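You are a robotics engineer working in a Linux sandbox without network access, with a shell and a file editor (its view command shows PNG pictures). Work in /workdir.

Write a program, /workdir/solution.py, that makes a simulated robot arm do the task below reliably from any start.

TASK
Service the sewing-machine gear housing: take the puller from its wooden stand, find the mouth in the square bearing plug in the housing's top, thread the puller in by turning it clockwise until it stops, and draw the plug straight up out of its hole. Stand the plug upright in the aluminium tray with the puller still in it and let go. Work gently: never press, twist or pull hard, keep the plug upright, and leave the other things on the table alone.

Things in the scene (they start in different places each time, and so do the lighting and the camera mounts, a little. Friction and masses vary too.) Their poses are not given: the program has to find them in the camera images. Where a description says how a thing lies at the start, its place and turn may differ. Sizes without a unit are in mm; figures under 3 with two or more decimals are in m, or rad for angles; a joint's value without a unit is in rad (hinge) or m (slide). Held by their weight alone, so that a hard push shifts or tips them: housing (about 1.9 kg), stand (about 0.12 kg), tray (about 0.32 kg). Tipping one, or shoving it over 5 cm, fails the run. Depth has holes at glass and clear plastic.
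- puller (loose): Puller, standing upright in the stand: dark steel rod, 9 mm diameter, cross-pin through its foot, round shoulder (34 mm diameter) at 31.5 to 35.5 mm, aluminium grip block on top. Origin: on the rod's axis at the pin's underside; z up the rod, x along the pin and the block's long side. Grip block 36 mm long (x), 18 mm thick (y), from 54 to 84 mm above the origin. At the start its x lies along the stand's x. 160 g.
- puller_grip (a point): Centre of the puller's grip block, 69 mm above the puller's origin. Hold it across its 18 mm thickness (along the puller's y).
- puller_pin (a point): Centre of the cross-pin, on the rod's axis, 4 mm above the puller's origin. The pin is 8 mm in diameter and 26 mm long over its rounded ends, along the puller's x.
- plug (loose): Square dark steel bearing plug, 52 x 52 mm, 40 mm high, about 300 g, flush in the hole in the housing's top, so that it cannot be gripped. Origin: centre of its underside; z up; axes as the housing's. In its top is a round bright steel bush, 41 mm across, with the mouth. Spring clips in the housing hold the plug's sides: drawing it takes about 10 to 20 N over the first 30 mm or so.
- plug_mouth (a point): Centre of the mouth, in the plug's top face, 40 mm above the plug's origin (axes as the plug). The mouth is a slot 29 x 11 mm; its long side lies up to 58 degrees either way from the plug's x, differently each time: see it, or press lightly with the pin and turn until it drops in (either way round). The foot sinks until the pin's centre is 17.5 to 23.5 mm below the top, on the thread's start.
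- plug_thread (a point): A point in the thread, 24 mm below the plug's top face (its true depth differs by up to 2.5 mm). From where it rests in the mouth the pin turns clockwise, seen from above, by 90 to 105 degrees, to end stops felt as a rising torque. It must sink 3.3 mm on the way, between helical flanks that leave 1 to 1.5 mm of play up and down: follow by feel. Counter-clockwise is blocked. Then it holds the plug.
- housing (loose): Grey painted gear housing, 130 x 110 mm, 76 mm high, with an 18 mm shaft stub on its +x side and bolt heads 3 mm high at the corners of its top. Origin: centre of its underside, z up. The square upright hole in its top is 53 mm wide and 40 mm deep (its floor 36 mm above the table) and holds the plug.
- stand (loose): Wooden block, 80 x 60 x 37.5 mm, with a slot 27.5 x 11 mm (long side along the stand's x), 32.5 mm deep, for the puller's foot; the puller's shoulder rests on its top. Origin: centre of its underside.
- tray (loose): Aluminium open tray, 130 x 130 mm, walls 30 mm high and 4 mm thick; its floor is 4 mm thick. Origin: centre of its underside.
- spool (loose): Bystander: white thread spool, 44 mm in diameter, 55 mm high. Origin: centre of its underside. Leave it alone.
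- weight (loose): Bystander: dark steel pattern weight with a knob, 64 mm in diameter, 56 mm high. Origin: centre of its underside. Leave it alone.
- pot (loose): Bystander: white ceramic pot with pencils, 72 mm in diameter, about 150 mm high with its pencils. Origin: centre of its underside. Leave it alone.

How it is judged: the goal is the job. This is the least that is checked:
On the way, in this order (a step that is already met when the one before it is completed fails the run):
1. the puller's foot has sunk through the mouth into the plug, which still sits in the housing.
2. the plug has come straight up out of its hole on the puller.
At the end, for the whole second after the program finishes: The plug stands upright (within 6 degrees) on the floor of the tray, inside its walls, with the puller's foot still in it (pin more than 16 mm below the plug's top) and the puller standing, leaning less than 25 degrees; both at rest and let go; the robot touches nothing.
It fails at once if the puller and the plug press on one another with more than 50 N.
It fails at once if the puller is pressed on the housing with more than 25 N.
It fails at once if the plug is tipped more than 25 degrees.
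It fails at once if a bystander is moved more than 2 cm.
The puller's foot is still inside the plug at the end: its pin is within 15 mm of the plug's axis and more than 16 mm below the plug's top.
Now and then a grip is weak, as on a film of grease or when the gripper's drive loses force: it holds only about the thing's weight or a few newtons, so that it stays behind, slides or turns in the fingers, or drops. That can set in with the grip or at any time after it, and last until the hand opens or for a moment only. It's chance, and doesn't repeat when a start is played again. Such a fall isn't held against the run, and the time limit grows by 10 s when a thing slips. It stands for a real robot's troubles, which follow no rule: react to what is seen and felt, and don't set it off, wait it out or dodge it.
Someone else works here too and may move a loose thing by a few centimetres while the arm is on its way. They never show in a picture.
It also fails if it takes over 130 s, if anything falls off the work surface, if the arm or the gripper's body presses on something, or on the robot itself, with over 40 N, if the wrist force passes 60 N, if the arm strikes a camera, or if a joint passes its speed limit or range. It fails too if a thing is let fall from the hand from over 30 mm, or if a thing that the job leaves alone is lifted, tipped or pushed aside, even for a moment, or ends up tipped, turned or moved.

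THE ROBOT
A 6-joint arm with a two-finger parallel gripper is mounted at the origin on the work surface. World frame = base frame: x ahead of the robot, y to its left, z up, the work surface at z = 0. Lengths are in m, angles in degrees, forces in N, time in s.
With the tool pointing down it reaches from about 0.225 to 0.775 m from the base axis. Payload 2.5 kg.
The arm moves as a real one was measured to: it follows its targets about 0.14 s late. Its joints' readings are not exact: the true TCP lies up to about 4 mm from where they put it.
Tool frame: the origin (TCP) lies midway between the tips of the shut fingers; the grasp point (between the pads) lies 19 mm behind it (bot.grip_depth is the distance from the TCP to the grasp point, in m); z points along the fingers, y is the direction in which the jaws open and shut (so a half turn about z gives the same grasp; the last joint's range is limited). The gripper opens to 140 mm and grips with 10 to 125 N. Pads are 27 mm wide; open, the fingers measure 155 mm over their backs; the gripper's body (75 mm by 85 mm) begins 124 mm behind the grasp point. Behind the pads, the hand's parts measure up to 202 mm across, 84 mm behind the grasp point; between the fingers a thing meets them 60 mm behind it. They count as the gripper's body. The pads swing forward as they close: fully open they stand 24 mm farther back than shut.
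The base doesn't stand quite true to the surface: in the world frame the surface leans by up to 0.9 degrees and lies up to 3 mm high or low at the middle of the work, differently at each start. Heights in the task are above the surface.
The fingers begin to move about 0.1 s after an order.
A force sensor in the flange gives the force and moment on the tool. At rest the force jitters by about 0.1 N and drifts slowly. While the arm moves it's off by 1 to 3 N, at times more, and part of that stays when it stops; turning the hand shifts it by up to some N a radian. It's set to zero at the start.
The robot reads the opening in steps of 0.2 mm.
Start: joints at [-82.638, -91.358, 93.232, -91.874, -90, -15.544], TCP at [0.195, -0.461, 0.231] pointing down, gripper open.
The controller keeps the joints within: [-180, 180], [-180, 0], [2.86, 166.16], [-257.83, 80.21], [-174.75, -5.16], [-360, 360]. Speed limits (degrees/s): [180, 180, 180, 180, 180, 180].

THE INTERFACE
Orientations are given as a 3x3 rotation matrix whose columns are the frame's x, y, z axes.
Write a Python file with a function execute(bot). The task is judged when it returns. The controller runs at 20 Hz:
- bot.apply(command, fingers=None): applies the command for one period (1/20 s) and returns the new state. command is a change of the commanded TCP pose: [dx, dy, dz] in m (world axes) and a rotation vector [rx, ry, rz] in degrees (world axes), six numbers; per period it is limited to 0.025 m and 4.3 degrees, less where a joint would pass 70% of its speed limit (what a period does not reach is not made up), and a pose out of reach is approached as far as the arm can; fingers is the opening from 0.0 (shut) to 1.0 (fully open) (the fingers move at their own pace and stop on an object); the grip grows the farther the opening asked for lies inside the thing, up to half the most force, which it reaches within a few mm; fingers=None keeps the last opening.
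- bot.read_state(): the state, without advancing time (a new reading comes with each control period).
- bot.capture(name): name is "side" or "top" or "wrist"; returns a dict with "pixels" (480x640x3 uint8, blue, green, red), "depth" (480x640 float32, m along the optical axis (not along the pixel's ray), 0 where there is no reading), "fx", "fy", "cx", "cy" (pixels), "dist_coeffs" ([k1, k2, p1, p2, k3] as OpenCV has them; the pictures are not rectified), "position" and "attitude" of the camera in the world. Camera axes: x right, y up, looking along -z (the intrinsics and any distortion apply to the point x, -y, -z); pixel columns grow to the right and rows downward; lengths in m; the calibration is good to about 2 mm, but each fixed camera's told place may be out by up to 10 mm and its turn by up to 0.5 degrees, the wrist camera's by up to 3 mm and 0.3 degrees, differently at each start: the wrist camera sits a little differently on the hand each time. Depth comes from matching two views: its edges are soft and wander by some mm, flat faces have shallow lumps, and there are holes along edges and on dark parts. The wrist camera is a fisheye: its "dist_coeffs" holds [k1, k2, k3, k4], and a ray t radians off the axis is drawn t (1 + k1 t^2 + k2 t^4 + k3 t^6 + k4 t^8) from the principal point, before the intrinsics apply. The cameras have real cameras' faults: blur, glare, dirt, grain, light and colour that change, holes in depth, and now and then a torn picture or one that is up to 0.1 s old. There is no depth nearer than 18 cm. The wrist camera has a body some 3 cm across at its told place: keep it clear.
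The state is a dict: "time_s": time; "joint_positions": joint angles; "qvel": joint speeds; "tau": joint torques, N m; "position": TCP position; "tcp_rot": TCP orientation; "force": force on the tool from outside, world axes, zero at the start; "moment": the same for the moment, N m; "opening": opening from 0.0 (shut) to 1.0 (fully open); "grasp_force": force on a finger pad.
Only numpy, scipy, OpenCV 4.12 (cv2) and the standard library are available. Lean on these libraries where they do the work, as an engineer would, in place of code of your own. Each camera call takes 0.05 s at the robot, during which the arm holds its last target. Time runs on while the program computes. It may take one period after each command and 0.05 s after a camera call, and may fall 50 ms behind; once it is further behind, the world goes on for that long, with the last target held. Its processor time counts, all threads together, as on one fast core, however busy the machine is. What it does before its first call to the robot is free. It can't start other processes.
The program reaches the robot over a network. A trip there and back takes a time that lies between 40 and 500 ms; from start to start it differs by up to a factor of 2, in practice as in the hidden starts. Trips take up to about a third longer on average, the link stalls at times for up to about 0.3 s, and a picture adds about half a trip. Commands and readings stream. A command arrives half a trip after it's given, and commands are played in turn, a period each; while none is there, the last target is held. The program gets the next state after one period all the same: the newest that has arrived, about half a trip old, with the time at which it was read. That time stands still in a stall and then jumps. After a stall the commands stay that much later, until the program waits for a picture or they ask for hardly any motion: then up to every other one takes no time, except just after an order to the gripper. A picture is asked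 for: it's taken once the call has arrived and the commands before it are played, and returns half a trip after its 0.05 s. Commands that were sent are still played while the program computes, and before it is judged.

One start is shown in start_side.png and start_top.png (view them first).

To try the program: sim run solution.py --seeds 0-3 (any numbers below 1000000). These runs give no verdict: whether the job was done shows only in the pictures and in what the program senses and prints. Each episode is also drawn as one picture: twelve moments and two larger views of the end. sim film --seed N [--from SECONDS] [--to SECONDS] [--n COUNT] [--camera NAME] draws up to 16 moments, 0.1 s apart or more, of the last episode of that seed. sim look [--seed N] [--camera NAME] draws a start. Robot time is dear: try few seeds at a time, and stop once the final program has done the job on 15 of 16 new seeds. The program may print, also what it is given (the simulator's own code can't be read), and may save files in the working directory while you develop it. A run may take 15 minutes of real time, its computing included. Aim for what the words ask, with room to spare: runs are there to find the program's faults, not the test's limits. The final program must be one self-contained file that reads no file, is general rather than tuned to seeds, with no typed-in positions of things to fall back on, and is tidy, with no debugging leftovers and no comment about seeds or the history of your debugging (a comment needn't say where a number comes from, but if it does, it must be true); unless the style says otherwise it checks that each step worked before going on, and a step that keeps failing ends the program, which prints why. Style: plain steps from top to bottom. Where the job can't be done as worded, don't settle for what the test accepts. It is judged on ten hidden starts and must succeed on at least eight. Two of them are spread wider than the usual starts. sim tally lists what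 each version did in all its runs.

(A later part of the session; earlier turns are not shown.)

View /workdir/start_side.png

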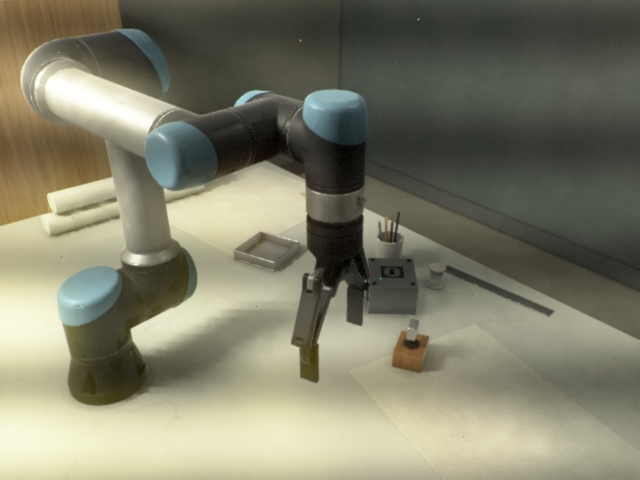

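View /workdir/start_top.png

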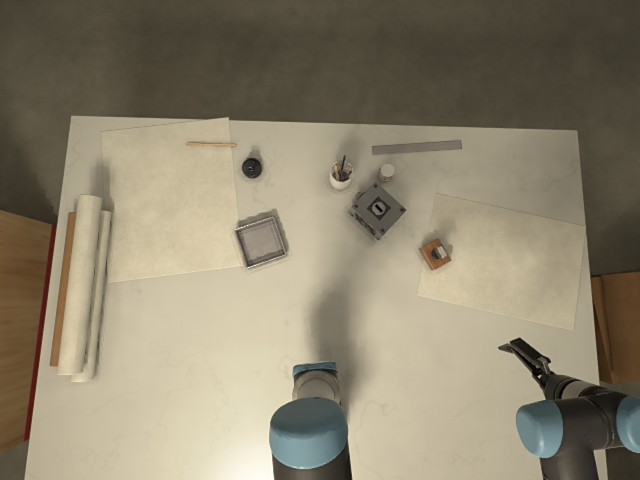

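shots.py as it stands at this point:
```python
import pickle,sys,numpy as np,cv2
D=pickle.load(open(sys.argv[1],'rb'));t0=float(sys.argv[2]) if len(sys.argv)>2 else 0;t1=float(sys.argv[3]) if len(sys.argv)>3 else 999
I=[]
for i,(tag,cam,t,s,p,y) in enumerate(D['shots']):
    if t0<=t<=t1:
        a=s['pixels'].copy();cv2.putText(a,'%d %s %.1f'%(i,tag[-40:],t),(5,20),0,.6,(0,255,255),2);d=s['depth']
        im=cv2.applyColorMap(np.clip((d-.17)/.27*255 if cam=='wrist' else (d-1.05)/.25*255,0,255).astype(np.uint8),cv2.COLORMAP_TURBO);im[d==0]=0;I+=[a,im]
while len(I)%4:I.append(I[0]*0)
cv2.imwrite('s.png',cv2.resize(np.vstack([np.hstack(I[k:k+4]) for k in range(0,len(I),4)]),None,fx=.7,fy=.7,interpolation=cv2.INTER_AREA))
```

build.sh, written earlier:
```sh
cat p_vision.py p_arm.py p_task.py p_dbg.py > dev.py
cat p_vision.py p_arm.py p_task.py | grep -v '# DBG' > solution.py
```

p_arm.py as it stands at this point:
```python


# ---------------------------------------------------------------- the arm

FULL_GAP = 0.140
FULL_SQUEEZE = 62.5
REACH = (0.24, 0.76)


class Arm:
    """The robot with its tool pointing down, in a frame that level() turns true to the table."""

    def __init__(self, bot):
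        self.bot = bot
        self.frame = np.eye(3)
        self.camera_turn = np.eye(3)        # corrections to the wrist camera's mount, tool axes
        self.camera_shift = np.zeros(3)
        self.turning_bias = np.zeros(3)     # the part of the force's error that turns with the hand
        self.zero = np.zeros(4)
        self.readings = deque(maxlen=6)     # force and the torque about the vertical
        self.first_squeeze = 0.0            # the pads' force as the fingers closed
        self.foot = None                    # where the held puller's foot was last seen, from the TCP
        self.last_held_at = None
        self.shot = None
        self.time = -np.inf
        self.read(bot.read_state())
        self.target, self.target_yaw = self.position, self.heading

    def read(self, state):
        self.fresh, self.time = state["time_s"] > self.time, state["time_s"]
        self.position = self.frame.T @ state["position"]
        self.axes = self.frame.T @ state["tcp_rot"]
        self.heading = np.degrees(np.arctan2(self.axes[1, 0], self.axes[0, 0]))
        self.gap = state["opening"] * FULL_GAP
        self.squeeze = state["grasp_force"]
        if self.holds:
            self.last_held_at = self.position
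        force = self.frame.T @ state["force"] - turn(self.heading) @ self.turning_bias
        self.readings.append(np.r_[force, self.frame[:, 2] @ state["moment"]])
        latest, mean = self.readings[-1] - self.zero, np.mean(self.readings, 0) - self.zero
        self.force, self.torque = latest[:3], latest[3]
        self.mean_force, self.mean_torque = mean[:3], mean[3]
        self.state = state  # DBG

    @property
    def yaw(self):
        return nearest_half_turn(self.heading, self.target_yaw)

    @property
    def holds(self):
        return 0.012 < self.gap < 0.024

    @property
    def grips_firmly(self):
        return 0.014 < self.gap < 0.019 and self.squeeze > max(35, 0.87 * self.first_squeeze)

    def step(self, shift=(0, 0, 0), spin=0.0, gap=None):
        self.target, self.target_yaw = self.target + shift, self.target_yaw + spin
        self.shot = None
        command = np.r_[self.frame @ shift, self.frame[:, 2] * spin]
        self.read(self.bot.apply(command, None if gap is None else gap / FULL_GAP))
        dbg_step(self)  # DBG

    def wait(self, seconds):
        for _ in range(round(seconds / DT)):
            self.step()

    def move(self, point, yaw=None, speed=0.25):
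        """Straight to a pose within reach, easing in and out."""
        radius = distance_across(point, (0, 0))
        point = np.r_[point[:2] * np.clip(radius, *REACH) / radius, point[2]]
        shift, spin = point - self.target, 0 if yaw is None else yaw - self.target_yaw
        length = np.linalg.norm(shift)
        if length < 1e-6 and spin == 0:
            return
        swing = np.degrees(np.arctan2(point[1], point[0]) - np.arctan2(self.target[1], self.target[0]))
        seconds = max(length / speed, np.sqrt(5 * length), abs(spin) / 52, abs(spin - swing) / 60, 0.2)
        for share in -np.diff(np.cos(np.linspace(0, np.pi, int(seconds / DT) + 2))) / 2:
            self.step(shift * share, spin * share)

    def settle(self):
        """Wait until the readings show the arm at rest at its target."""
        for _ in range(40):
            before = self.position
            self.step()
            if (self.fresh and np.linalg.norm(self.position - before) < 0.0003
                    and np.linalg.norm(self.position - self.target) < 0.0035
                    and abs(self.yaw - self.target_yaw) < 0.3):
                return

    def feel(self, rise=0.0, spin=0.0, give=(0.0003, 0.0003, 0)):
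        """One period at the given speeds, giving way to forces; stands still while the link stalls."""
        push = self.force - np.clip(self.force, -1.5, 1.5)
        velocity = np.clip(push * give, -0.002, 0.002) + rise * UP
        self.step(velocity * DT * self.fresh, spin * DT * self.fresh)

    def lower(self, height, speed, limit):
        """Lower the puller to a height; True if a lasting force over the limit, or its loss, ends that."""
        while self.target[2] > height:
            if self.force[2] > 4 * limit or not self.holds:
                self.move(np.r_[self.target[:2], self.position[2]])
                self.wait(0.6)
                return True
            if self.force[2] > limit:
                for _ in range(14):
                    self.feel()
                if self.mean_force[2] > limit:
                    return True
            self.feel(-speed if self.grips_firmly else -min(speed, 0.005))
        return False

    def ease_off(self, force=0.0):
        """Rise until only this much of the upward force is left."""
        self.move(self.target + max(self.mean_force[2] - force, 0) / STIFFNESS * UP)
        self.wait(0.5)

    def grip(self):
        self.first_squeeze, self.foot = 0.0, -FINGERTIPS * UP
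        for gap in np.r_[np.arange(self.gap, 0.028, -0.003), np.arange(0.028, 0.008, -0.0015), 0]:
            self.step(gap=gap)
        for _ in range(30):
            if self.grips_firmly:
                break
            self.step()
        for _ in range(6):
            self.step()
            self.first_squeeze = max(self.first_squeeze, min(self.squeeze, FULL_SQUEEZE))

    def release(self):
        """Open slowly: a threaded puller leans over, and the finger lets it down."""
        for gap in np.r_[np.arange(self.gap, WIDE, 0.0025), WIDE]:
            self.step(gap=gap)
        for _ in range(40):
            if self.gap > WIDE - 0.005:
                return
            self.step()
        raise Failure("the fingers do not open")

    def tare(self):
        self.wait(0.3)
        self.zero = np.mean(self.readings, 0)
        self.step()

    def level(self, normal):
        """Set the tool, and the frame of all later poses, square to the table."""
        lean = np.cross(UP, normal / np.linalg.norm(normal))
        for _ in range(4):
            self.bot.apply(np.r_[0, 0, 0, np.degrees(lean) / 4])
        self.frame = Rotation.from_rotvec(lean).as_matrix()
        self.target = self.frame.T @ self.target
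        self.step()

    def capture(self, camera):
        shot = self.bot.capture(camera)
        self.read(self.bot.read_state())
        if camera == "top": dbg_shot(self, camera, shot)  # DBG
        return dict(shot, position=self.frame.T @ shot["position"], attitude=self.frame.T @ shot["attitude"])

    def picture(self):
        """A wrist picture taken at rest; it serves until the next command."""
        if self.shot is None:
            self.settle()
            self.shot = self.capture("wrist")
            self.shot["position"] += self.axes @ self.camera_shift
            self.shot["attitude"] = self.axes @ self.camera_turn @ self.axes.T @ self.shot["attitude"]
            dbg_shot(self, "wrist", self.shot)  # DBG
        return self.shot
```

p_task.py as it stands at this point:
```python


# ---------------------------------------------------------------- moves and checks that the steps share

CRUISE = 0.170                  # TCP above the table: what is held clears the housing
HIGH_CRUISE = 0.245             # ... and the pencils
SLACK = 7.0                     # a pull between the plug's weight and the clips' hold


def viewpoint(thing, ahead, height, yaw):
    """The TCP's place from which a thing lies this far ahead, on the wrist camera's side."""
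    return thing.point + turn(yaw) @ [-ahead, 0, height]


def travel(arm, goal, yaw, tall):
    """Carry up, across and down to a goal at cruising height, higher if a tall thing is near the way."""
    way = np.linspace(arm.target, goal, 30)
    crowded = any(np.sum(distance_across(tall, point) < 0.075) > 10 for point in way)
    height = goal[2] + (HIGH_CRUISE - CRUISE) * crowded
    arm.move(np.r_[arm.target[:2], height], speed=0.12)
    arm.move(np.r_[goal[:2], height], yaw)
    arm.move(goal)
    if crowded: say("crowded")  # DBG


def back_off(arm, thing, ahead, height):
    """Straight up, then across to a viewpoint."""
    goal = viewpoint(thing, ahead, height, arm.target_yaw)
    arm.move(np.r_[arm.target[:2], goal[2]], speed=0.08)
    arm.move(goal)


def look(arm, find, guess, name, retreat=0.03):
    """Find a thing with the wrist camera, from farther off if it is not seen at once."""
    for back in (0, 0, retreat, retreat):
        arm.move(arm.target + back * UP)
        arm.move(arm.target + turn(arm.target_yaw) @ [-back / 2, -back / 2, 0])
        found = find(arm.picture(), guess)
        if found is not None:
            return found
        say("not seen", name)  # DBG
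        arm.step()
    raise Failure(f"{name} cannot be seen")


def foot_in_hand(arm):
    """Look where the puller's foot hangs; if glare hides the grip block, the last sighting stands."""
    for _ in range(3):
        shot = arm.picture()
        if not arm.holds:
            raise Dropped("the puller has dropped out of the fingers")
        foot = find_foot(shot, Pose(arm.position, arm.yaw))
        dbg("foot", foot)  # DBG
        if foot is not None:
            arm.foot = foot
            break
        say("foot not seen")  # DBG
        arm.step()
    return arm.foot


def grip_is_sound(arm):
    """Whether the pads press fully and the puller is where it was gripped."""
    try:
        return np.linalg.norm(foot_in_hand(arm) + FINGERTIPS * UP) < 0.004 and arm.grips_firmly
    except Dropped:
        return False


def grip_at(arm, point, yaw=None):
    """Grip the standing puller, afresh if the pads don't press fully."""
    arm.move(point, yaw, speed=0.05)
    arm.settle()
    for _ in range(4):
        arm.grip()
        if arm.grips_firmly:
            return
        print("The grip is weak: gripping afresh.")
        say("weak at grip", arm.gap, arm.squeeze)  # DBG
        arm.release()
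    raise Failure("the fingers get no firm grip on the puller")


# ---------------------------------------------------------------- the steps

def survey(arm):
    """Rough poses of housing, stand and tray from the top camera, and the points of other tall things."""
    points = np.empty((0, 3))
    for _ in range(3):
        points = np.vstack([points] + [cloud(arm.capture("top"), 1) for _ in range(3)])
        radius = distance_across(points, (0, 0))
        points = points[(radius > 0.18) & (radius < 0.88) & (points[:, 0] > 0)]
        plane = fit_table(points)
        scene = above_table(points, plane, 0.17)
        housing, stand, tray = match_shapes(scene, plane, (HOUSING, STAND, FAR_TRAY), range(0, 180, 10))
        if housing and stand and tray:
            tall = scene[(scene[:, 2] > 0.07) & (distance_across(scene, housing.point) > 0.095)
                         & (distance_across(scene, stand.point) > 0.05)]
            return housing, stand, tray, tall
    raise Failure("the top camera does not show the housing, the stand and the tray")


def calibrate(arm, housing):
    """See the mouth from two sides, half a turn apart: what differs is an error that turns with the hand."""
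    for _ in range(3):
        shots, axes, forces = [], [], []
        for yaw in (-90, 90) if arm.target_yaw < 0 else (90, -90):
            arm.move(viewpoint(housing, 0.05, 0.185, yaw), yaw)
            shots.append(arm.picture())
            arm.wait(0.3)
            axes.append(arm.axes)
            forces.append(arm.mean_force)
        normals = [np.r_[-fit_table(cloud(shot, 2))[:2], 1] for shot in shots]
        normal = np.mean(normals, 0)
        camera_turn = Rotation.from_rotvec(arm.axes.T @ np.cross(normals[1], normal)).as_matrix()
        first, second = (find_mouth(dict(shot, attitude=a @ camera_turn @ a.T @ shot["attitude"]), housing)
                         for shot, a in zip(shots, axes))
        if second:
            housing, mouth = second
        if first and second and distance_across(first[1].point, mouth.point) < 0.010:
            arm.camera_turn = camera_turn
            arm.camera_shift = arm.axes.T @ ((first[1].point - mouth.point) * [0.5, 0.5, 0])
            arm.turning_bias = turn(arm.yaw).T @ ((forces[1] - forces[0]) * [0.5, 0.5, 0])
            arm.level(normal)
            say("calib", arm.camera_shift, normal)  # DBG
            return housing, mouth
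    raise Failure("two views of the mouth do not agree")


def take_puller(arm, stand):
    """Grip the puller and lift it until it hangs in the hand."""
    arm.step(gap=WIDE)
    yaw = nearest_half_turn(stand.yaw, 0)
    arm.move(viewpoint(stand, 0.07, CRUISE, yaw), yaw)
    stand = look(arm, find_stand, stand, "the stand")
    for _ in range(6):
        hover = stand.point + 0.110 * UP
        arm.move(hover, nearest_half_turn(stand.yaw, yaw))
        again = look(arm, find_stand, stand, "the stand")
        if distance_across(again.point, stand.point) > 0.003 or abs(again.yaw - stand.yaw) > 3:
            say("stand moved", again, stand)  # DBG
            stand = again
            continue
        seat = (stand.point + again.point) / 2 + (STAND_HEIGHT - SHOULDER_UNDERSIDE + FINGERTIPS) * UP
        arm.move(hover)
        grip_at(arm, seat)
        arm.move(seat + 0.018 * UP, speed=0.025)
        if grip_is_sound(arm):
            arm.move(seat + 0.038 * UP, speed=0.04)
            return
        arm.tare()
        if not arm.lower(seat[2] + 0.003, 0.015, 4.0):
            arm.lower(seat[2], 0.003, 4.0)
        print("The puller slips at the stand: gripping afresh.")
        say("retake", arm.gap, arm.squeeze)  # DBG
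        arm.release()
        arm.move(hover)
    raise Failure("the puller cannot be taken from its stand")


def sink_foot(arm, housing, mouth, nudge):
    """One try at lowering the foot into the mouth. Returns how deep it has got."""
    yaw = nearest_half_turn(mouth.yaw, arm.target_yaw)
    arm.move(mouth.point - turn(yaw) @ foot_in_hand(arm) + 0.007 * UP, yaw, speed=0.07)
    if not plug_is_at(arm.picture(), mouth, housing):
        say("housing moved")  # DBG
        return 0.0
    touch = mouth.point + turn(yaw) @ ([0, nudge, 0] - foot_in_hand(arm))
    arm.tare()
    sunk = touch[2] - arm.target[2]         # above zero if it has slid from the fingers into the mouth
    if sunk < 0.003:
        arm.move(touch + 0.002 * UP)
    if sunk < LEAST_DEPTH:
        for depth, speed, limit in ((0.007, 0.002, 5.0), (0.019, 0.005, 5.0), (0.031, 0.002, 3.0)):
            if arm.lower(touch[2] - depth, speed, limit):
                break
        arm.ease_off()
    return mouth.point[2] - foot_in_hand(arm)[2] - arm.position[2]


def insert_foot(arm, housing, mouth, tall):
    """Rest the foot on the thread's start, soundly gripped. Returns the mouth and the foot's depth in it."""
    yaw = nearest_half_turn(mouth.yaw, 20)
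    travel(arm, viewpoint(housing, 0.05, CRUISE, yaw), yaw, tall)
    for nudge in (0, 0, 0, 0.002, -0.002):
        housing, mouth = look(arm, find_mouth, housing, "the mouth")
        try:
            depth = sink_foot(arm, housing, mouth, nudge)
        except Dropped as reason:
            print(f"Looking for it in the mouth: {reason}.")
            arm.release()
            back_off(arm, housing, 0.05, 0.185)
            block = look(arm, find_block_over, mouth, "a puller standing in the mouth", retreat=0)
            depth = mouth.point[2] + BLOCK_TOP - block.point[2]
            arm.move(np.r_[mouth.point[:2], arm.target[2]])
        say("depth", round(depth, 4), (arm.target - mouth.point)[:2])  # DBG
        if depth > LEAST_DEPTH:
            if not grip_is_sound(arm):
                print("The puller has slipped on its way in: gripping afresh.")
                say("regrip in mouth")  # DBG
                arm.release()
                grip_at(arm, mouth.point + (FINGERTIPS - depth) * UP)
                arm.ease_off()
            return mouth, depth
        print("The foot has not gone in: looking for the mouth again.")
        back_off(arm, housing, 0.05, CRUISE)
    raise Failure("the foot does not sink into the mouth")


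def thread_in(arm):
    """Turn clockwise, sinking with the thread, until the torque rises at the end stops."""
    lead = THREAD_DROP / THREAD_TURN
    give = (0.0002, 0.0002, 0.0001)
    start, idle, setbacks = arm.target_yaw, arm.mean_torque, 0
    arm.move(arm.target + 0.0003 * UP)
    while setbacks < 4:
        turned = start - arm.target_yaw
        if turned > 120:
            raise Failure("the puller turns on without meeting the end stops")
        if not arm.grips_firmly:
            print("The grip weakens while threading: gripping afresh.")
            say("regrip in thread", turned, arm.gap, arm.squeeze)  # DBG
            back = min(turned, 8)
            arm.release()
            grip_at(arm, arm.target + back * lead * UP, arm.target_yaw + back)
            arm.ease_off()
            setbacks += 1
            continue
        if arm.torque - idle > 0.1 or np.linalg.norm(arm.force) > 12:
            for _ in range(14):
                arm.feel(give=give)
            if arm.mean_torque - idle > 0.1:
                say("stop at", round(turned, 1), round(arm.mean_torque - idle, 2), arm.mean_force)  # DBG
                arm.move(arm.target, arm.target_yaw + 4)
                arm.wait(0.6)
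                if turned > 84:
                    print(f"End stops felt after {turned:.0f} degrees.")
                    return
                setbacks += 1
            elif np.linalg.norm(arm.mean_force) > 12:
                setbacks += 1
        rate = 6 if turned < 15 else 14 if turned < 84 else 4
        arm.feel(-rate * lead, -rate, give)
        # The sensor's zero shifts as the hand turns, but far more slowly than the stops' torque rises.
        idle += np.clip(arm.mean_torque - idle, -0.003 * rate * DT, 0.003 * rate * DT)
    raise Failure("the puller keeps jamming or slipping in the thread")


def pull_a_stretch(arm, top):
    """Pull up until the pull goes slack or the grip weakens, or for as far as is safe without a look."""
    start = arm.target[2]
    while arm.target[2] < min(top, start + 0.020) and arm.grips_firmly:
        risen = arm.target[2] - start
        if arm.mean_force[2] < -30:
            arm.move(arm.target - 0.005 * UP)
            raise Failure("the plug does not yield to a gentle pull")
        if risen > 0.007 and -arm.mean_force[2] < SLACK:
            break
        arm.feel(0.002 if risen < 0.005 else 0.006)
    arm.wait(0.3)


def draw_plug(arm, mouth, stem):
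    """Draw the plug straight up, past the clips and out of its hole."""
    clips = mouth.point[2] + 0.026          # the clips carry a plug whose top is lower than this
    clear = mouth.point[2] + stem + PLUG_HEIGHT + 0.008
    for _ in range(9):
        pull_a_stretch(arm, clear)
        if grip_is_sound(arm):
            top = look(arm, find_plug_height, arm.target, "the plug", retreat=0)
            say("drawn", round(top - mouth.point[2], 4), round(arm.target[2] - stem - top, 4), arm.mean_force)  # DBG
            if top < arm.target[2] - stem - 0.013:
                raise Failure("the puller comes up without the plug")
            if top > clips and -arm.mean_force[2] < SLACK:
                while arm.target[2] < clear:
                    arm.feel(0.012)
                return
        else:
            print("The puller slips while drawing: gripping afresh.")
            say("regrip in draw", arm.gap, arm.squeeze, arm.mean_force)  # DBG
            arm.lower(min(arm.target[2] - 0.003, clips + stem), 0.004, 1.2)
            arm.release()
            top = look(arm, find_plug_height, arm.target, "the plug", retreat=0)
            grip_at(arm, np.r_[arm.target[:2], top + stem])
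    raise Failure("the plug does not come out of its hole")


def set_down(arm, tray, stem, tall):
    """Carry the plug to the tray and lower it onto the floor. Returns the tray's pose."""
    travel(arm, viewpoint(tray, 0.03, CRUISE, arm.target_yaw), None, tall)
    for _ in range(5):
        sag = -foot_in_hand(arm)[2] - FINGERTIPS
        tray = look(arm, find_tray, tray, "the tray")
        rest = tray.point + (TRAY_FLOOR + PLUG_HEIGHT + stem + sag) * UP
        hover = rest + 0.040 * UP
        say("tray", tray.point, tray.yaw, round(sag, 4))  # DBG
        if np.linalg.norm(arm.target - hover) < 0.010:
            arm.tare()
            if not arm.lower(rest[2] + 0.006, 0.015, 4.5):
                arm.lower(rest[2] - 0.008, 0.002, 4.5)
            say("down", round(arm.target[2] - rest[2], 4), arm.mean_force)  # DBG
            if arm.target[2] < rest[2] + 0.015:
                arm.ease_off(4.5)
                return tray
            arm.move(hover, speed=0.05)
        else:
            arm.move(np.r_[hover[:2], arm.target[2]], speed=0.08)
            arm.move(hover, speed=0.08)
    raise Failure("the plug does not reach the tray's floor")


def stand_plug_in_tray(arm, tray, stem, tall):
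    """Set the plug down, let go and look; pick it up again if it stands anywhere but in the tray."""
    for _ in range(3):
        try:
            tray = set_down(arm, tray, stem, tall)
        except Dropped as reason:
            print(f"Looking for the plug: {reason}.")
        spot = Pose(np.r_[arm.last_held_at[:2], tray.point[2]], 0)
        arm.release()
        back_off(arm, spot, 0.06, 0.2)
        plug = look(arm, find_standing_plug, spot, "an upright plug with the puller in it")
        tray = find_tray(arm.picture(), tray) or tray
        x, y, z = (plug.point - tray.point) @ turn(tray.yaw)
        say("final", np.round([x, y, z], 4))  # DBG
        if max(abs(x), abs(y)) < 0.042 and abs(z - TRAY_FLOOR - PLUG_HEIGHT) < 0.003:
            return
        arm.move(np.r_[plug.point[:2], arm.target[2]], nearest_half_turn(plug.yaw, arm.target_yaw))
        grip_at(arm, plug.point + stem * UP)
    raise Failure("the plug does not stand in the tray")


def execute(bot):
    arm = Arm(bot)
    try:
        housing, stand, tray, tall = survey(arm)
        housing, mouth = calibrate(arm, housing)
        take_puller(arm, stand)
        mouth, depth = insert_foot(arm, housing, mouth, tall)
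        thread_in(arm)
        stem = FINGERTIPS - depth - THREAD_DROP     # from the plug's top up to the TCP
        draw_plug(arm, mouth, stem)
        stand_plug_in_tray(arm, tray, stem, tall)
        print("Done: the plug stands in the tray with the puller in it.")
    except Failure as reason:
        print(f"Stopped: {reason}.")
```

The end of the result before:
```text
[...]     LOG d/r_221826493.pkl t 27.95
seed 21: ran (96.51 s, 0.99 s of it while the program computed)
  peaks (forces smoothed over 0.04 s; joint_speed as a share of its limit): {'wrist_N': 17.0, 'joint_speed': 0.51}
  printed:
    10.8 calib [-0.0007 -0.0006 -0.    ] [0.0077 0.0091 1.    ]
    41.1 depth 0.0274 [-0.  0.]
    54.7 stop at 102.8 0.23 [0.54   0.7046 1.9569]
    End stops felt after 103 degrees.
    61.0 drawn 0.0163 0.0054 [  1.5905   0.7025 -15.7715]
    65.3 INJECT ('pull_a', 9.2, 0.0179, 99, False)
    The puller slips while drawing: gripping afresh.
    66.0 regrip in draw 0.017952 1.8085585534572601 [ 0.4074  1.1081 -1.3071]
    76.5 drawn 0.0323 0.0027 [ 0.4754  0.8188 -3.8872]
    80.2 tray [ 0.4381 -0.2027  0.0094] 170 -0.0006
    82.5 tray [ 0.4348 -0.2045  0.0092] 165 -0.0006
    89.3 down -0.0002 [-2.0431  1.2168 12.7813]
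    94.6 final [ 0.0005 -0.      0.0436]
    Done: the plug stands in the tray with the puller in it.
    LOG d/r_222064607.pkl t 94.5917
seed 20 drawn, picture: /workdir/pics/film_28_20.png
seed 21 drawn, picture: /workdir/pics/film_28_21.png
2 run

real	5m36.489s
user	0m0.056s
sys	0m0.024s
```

```bash
cd /workdir; python3 shots.py d/r_221826493.pkl 10; python3 plot.py d/r_221826493.pkl 17 28.2; python3 -c "
import pickle
print(*pickle.load(open('d/r_221826493.pkl','rb'))['txt'],sep='\n')"; sim film --seed 20 --from 26.5 --to 28.2 --n 12
```

View /workdir/p.png

View /workdir/pics/film_28_20.png

View /workdir/s.png

```text
0.0 scores [0.93 0.89 0.95]
10.5 scores [0.89]
10.5   edge (0.053, 0.053) 0.376 [-3.35  4.01 47.55]
10.5   edge (0.029, 0.011) 0.476 [-0.5   0.57 69.7 ]
10.5 scores [0.89]
10.5   edge (0.053, 0.053) 0.373 [ 1.9   6.27 47.55]
10.5   edge (0.029, 0.011) 0.454 [-0.1   0.35 69.99]
10.9 calib [-0.0007 -0.0012 -0.    ] [-0.0138  0.0114  1.    ]
13.6 scores [0.91]
13.6   edge (0.08, 0.06) 0.202 [  0.02   4.21 159.76]
15.8 scores [0.88]
15.8   edge (0.08, 0.06) 0.208 [  7.41   1.27 159.81]
20.4 weak at grip 0.017765000000000003 7.054510116577148
25.5 foot [ 0.      0.     -0.0545]
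picture: /workdir/pics/part_0_20.png
```

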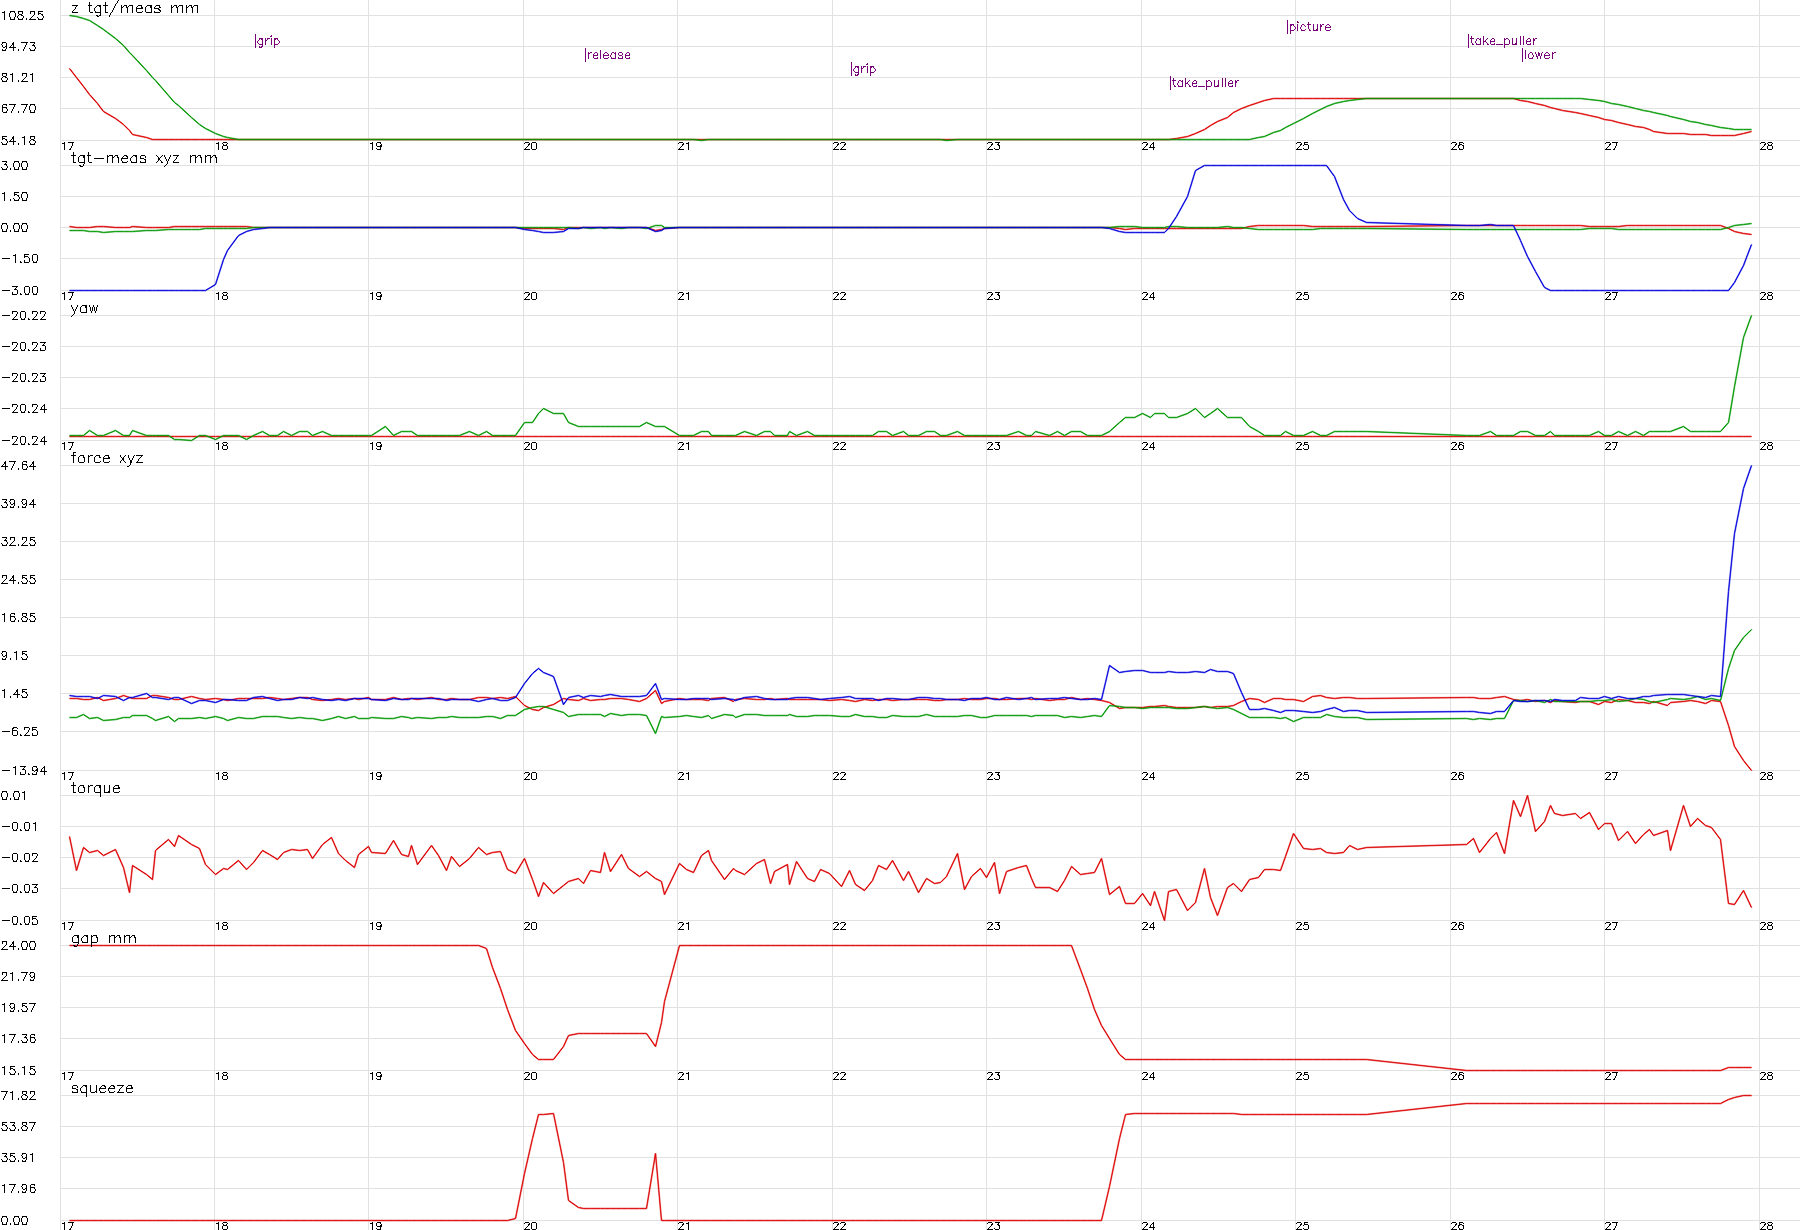

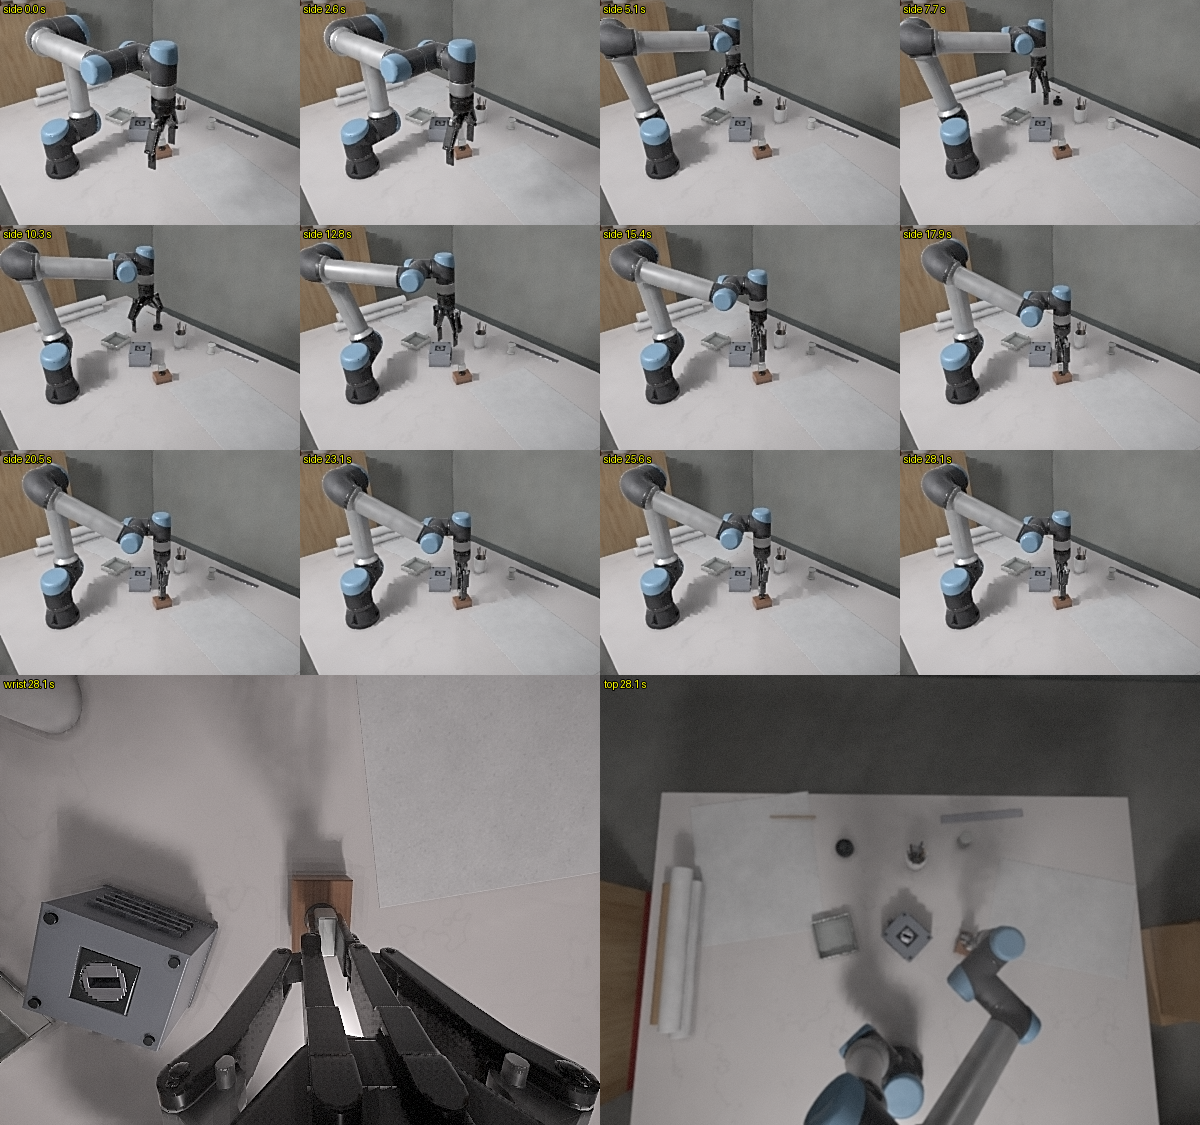

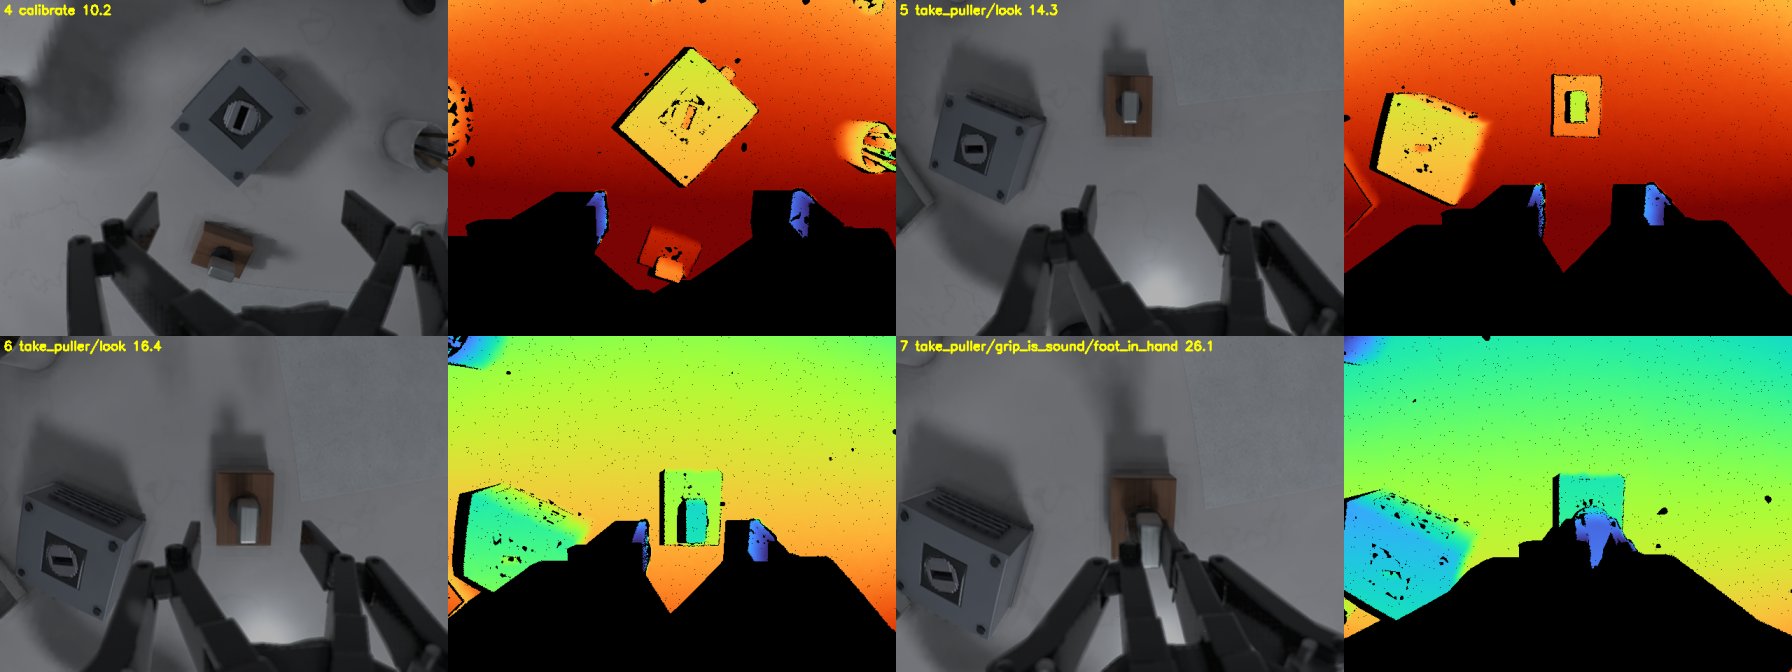

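```bash
cd /workdir; python3 - <<'E'
def rep(s,a,b):
    assert a in s,a
    return s.replace(a,b)
s=open('p_arm.py').read()
s=rep(s,'''        self.squeeze = state["grasp_force"]
''','''        self.jolted |= abs(state["grasp_force"] - self.squeeze) > 2.5
        self.squeeze = state["grasp_force"]
''')
s=rep(s,"        self.first_squeeze = 0.0   ","        self.squeeze = 0.0\n        self.jolted = False                 # the pads' force has jumped since the puller was last seen\n        self.first_squeeze = 0.0   ")
s=rep(s,"self.feel(-speed if self.grips_firmly else -min(speed, 0.005))","self.feel(-min(speed, 0.0025) if self.jolted else -speed)")
open('p_arm.py','w').write(s)
s=open('p_task.py').read()
s=rep(s,"            arm.foot = foot\n","            arm.foot, arm.jolted = foot, False\n")
s=rep(s,'''def grip_is_sound''','''def sag(foot):
    """How far the puller has slid down in the fingers."""
    return -foot[2] - FINGERTIPS


def grip_is_sound''')
s=rep(s,'''        arm.tare()
        if not arm.lower(seat[2] + 0.003, 0.015, 4.0):
            arm.lower(seat[2], 0.003, 4.0)
        print("The puller slips at the stand: gripping afresh.")
''','''        print("The puller slips at the stand: gripping afresh.")
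        arm.tare()
        arm.lower(seat[2] + sag(arm.foot) + 0.002, 0.004, 3.0)
''')
s=rep(s,"+ 0.007 * UP, yaw","+ 0.010 * UP, yaw")
s=rep(s,"(0.019, 0.005, 5.0)","(0.019, 0.0045, 5.0)")
s=rep(s,"clips + stem), 0.004, 1.2","clips + stem), 0.003, 1.2")
a=s.index("        sag = -foot");b=s.index('    raise Failure("the plug does not reach')
s=s[:a]+'''        hang = stem + sag(foot_in_hand(arm))
        tray = look(arm, find_tray, tray, "the tray")
        top = tray.point + (TRAY_FLOOR + PLUG_HEIGHT) * UP      # of the plug, once it stands
        hover = top + (hang + 0.040) * UP
        if np.linalg.norm(arm.target - hover) > 0.010:
            arm.move(np.r_[hover[:2], arm.target[2]], speed=0.08)
            arm.move(hover, speed=0.08)
            continue
        arm.tare()
        touched = arm.lower(top[2] + hang + 0.016, 0.015, 4.5)
        rest = top[2] + stem + sag(foot_in_hand(arm))
        if not (touched or arm.lower(rest + 0.005, 0.005, 4.5)):
            arm.lower(rest - 0.008, 0.002, 4.5)
        say("down", round(arm.target[2] - rest, 4), arm.mean_force)  # DBG
        if arm.target[2] < rest + 0.010:
            arm.ease_off(4.5)
            return tray
        arm.move(np.r_[hover[:2], rest + 0.040], speed=0.05)
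'''+s[b:]
open('p_task.py','w').write(s)
E
sh build.sh
rm -f d/lock*; (cat dev.py p_inject.py; cat <<'E'
_CASES=[[('take_puller/grip_is_sound',0.1,.0184,0.05,False),('pull_a',8.3,.0186,99,True)],[('sink_foot/lower',3,.0184,0.05,False),('set_down/lower',0.6,.0183,0.05,False)]]
E
) > inj.py; time sim run inj.py --seeds 20,22
```

```text
seed 20: ran (114.87 s, 1.13 s of it while the program computed)
  peaks (forces smoothed over 0.04 s; joint_speed as a share of its limit): {'wrist_N': 18.58, 'joint_speed': 0.48}; upsets: ['tray was moved 26 mm at 4.5 s']
  printed:
    11.1 calib [-0.0006 -0.0012 -0.    ] [-0.0138  0.0114  1.    ]
    21.4 INJECT ('take_puller/grip_is_sound', 0.1, 0.0184, 0.05, False)
    The puller slips at the stand: gripping afresh.
    25.4 retake 0.015521 61.653292179107666
    53.7 depth 0.0238 [-0.0001  0.    ]
    67.5 stop at 103.2 0.27 [-0.0784  1.0742  2.5843]
    End stops felt after 103 degrees.
    73.8 drawn 0.0161 0.0059 [  1.1175  -0.1403 -16.8575]
    77.3 INJECT ('pull_a', 8.3, 0.0186, 99, True)
    The puller slips while drawing: gripping afresh.
    78.4 regrip in draw 0.016 61.0 [0.1882 0.6156 0.258 ]
    91.8 drawn 0.0326 0.0024 [ 0.0644  0.8788 -3.951 ]
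    107.4 down -0.0002 [-2.4388 -1.541  12.8241]
    112.8 final [-0.0021 -0.0004  0.0433]
    Done: the plug stands in the tray with the puller in it.
    LOG d/r_222547712.pkl t 112.75
seed 22: ran (98.08 s, 0.97 s of it while the program computed)
  peaks (forces smoothed over 0.04 s; joint_speed as a share of its limit): {'wrist_N': 18.5, 'joint_speed': 0.51}
  printed:
    10.9 calib [ 0.0009 -0.001  -0.    ] [0.0004 0.0073 1.    ]
    31.3 INJECT ('sink_foot/lower', 3, 0.0184, 0.05, False)
    40.7 depth 0.0252 [0. 0.]
    The puller has slipped on its way in: gripping afresh.
    40.7 regrip in mouth
    The grip weakens while threading: gripping afresh.
    46.6 regrip in thread 0.0 0.016269 53.026108145713806
    63.7 stop at 102.1 0.23 [-0.3144  0.5901  2.8833]
    End stops felt after 102 degrees.
    70.1 drawn 0.0147 0.0074 [  0.9722   0.1088 -16.6664]
    75.2 drawn 0.0316 0.0059 [ 0.8196  0.1959 -3.447 ]
    82.1 INJECT ('set_down/lower', 0.6, 0.0183, 0.05, False)
    91.0 down 0.0009 [-1.762   0.9088 10.7488]
    96.2 final [0.     0.0017 0.0436]
    Done: the plug stands in the tray with the puller in it.
    LOG d/r_222514037.pkl t 96.1833
seed 20 drawn, picture: /workdir/pics/film_30_20.png
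seed 22 drawn, picture: /workdir/pics/film_30_22.png
2 run

real	6m37.252s
user	0m0.081s
sys	0m0.011s
```

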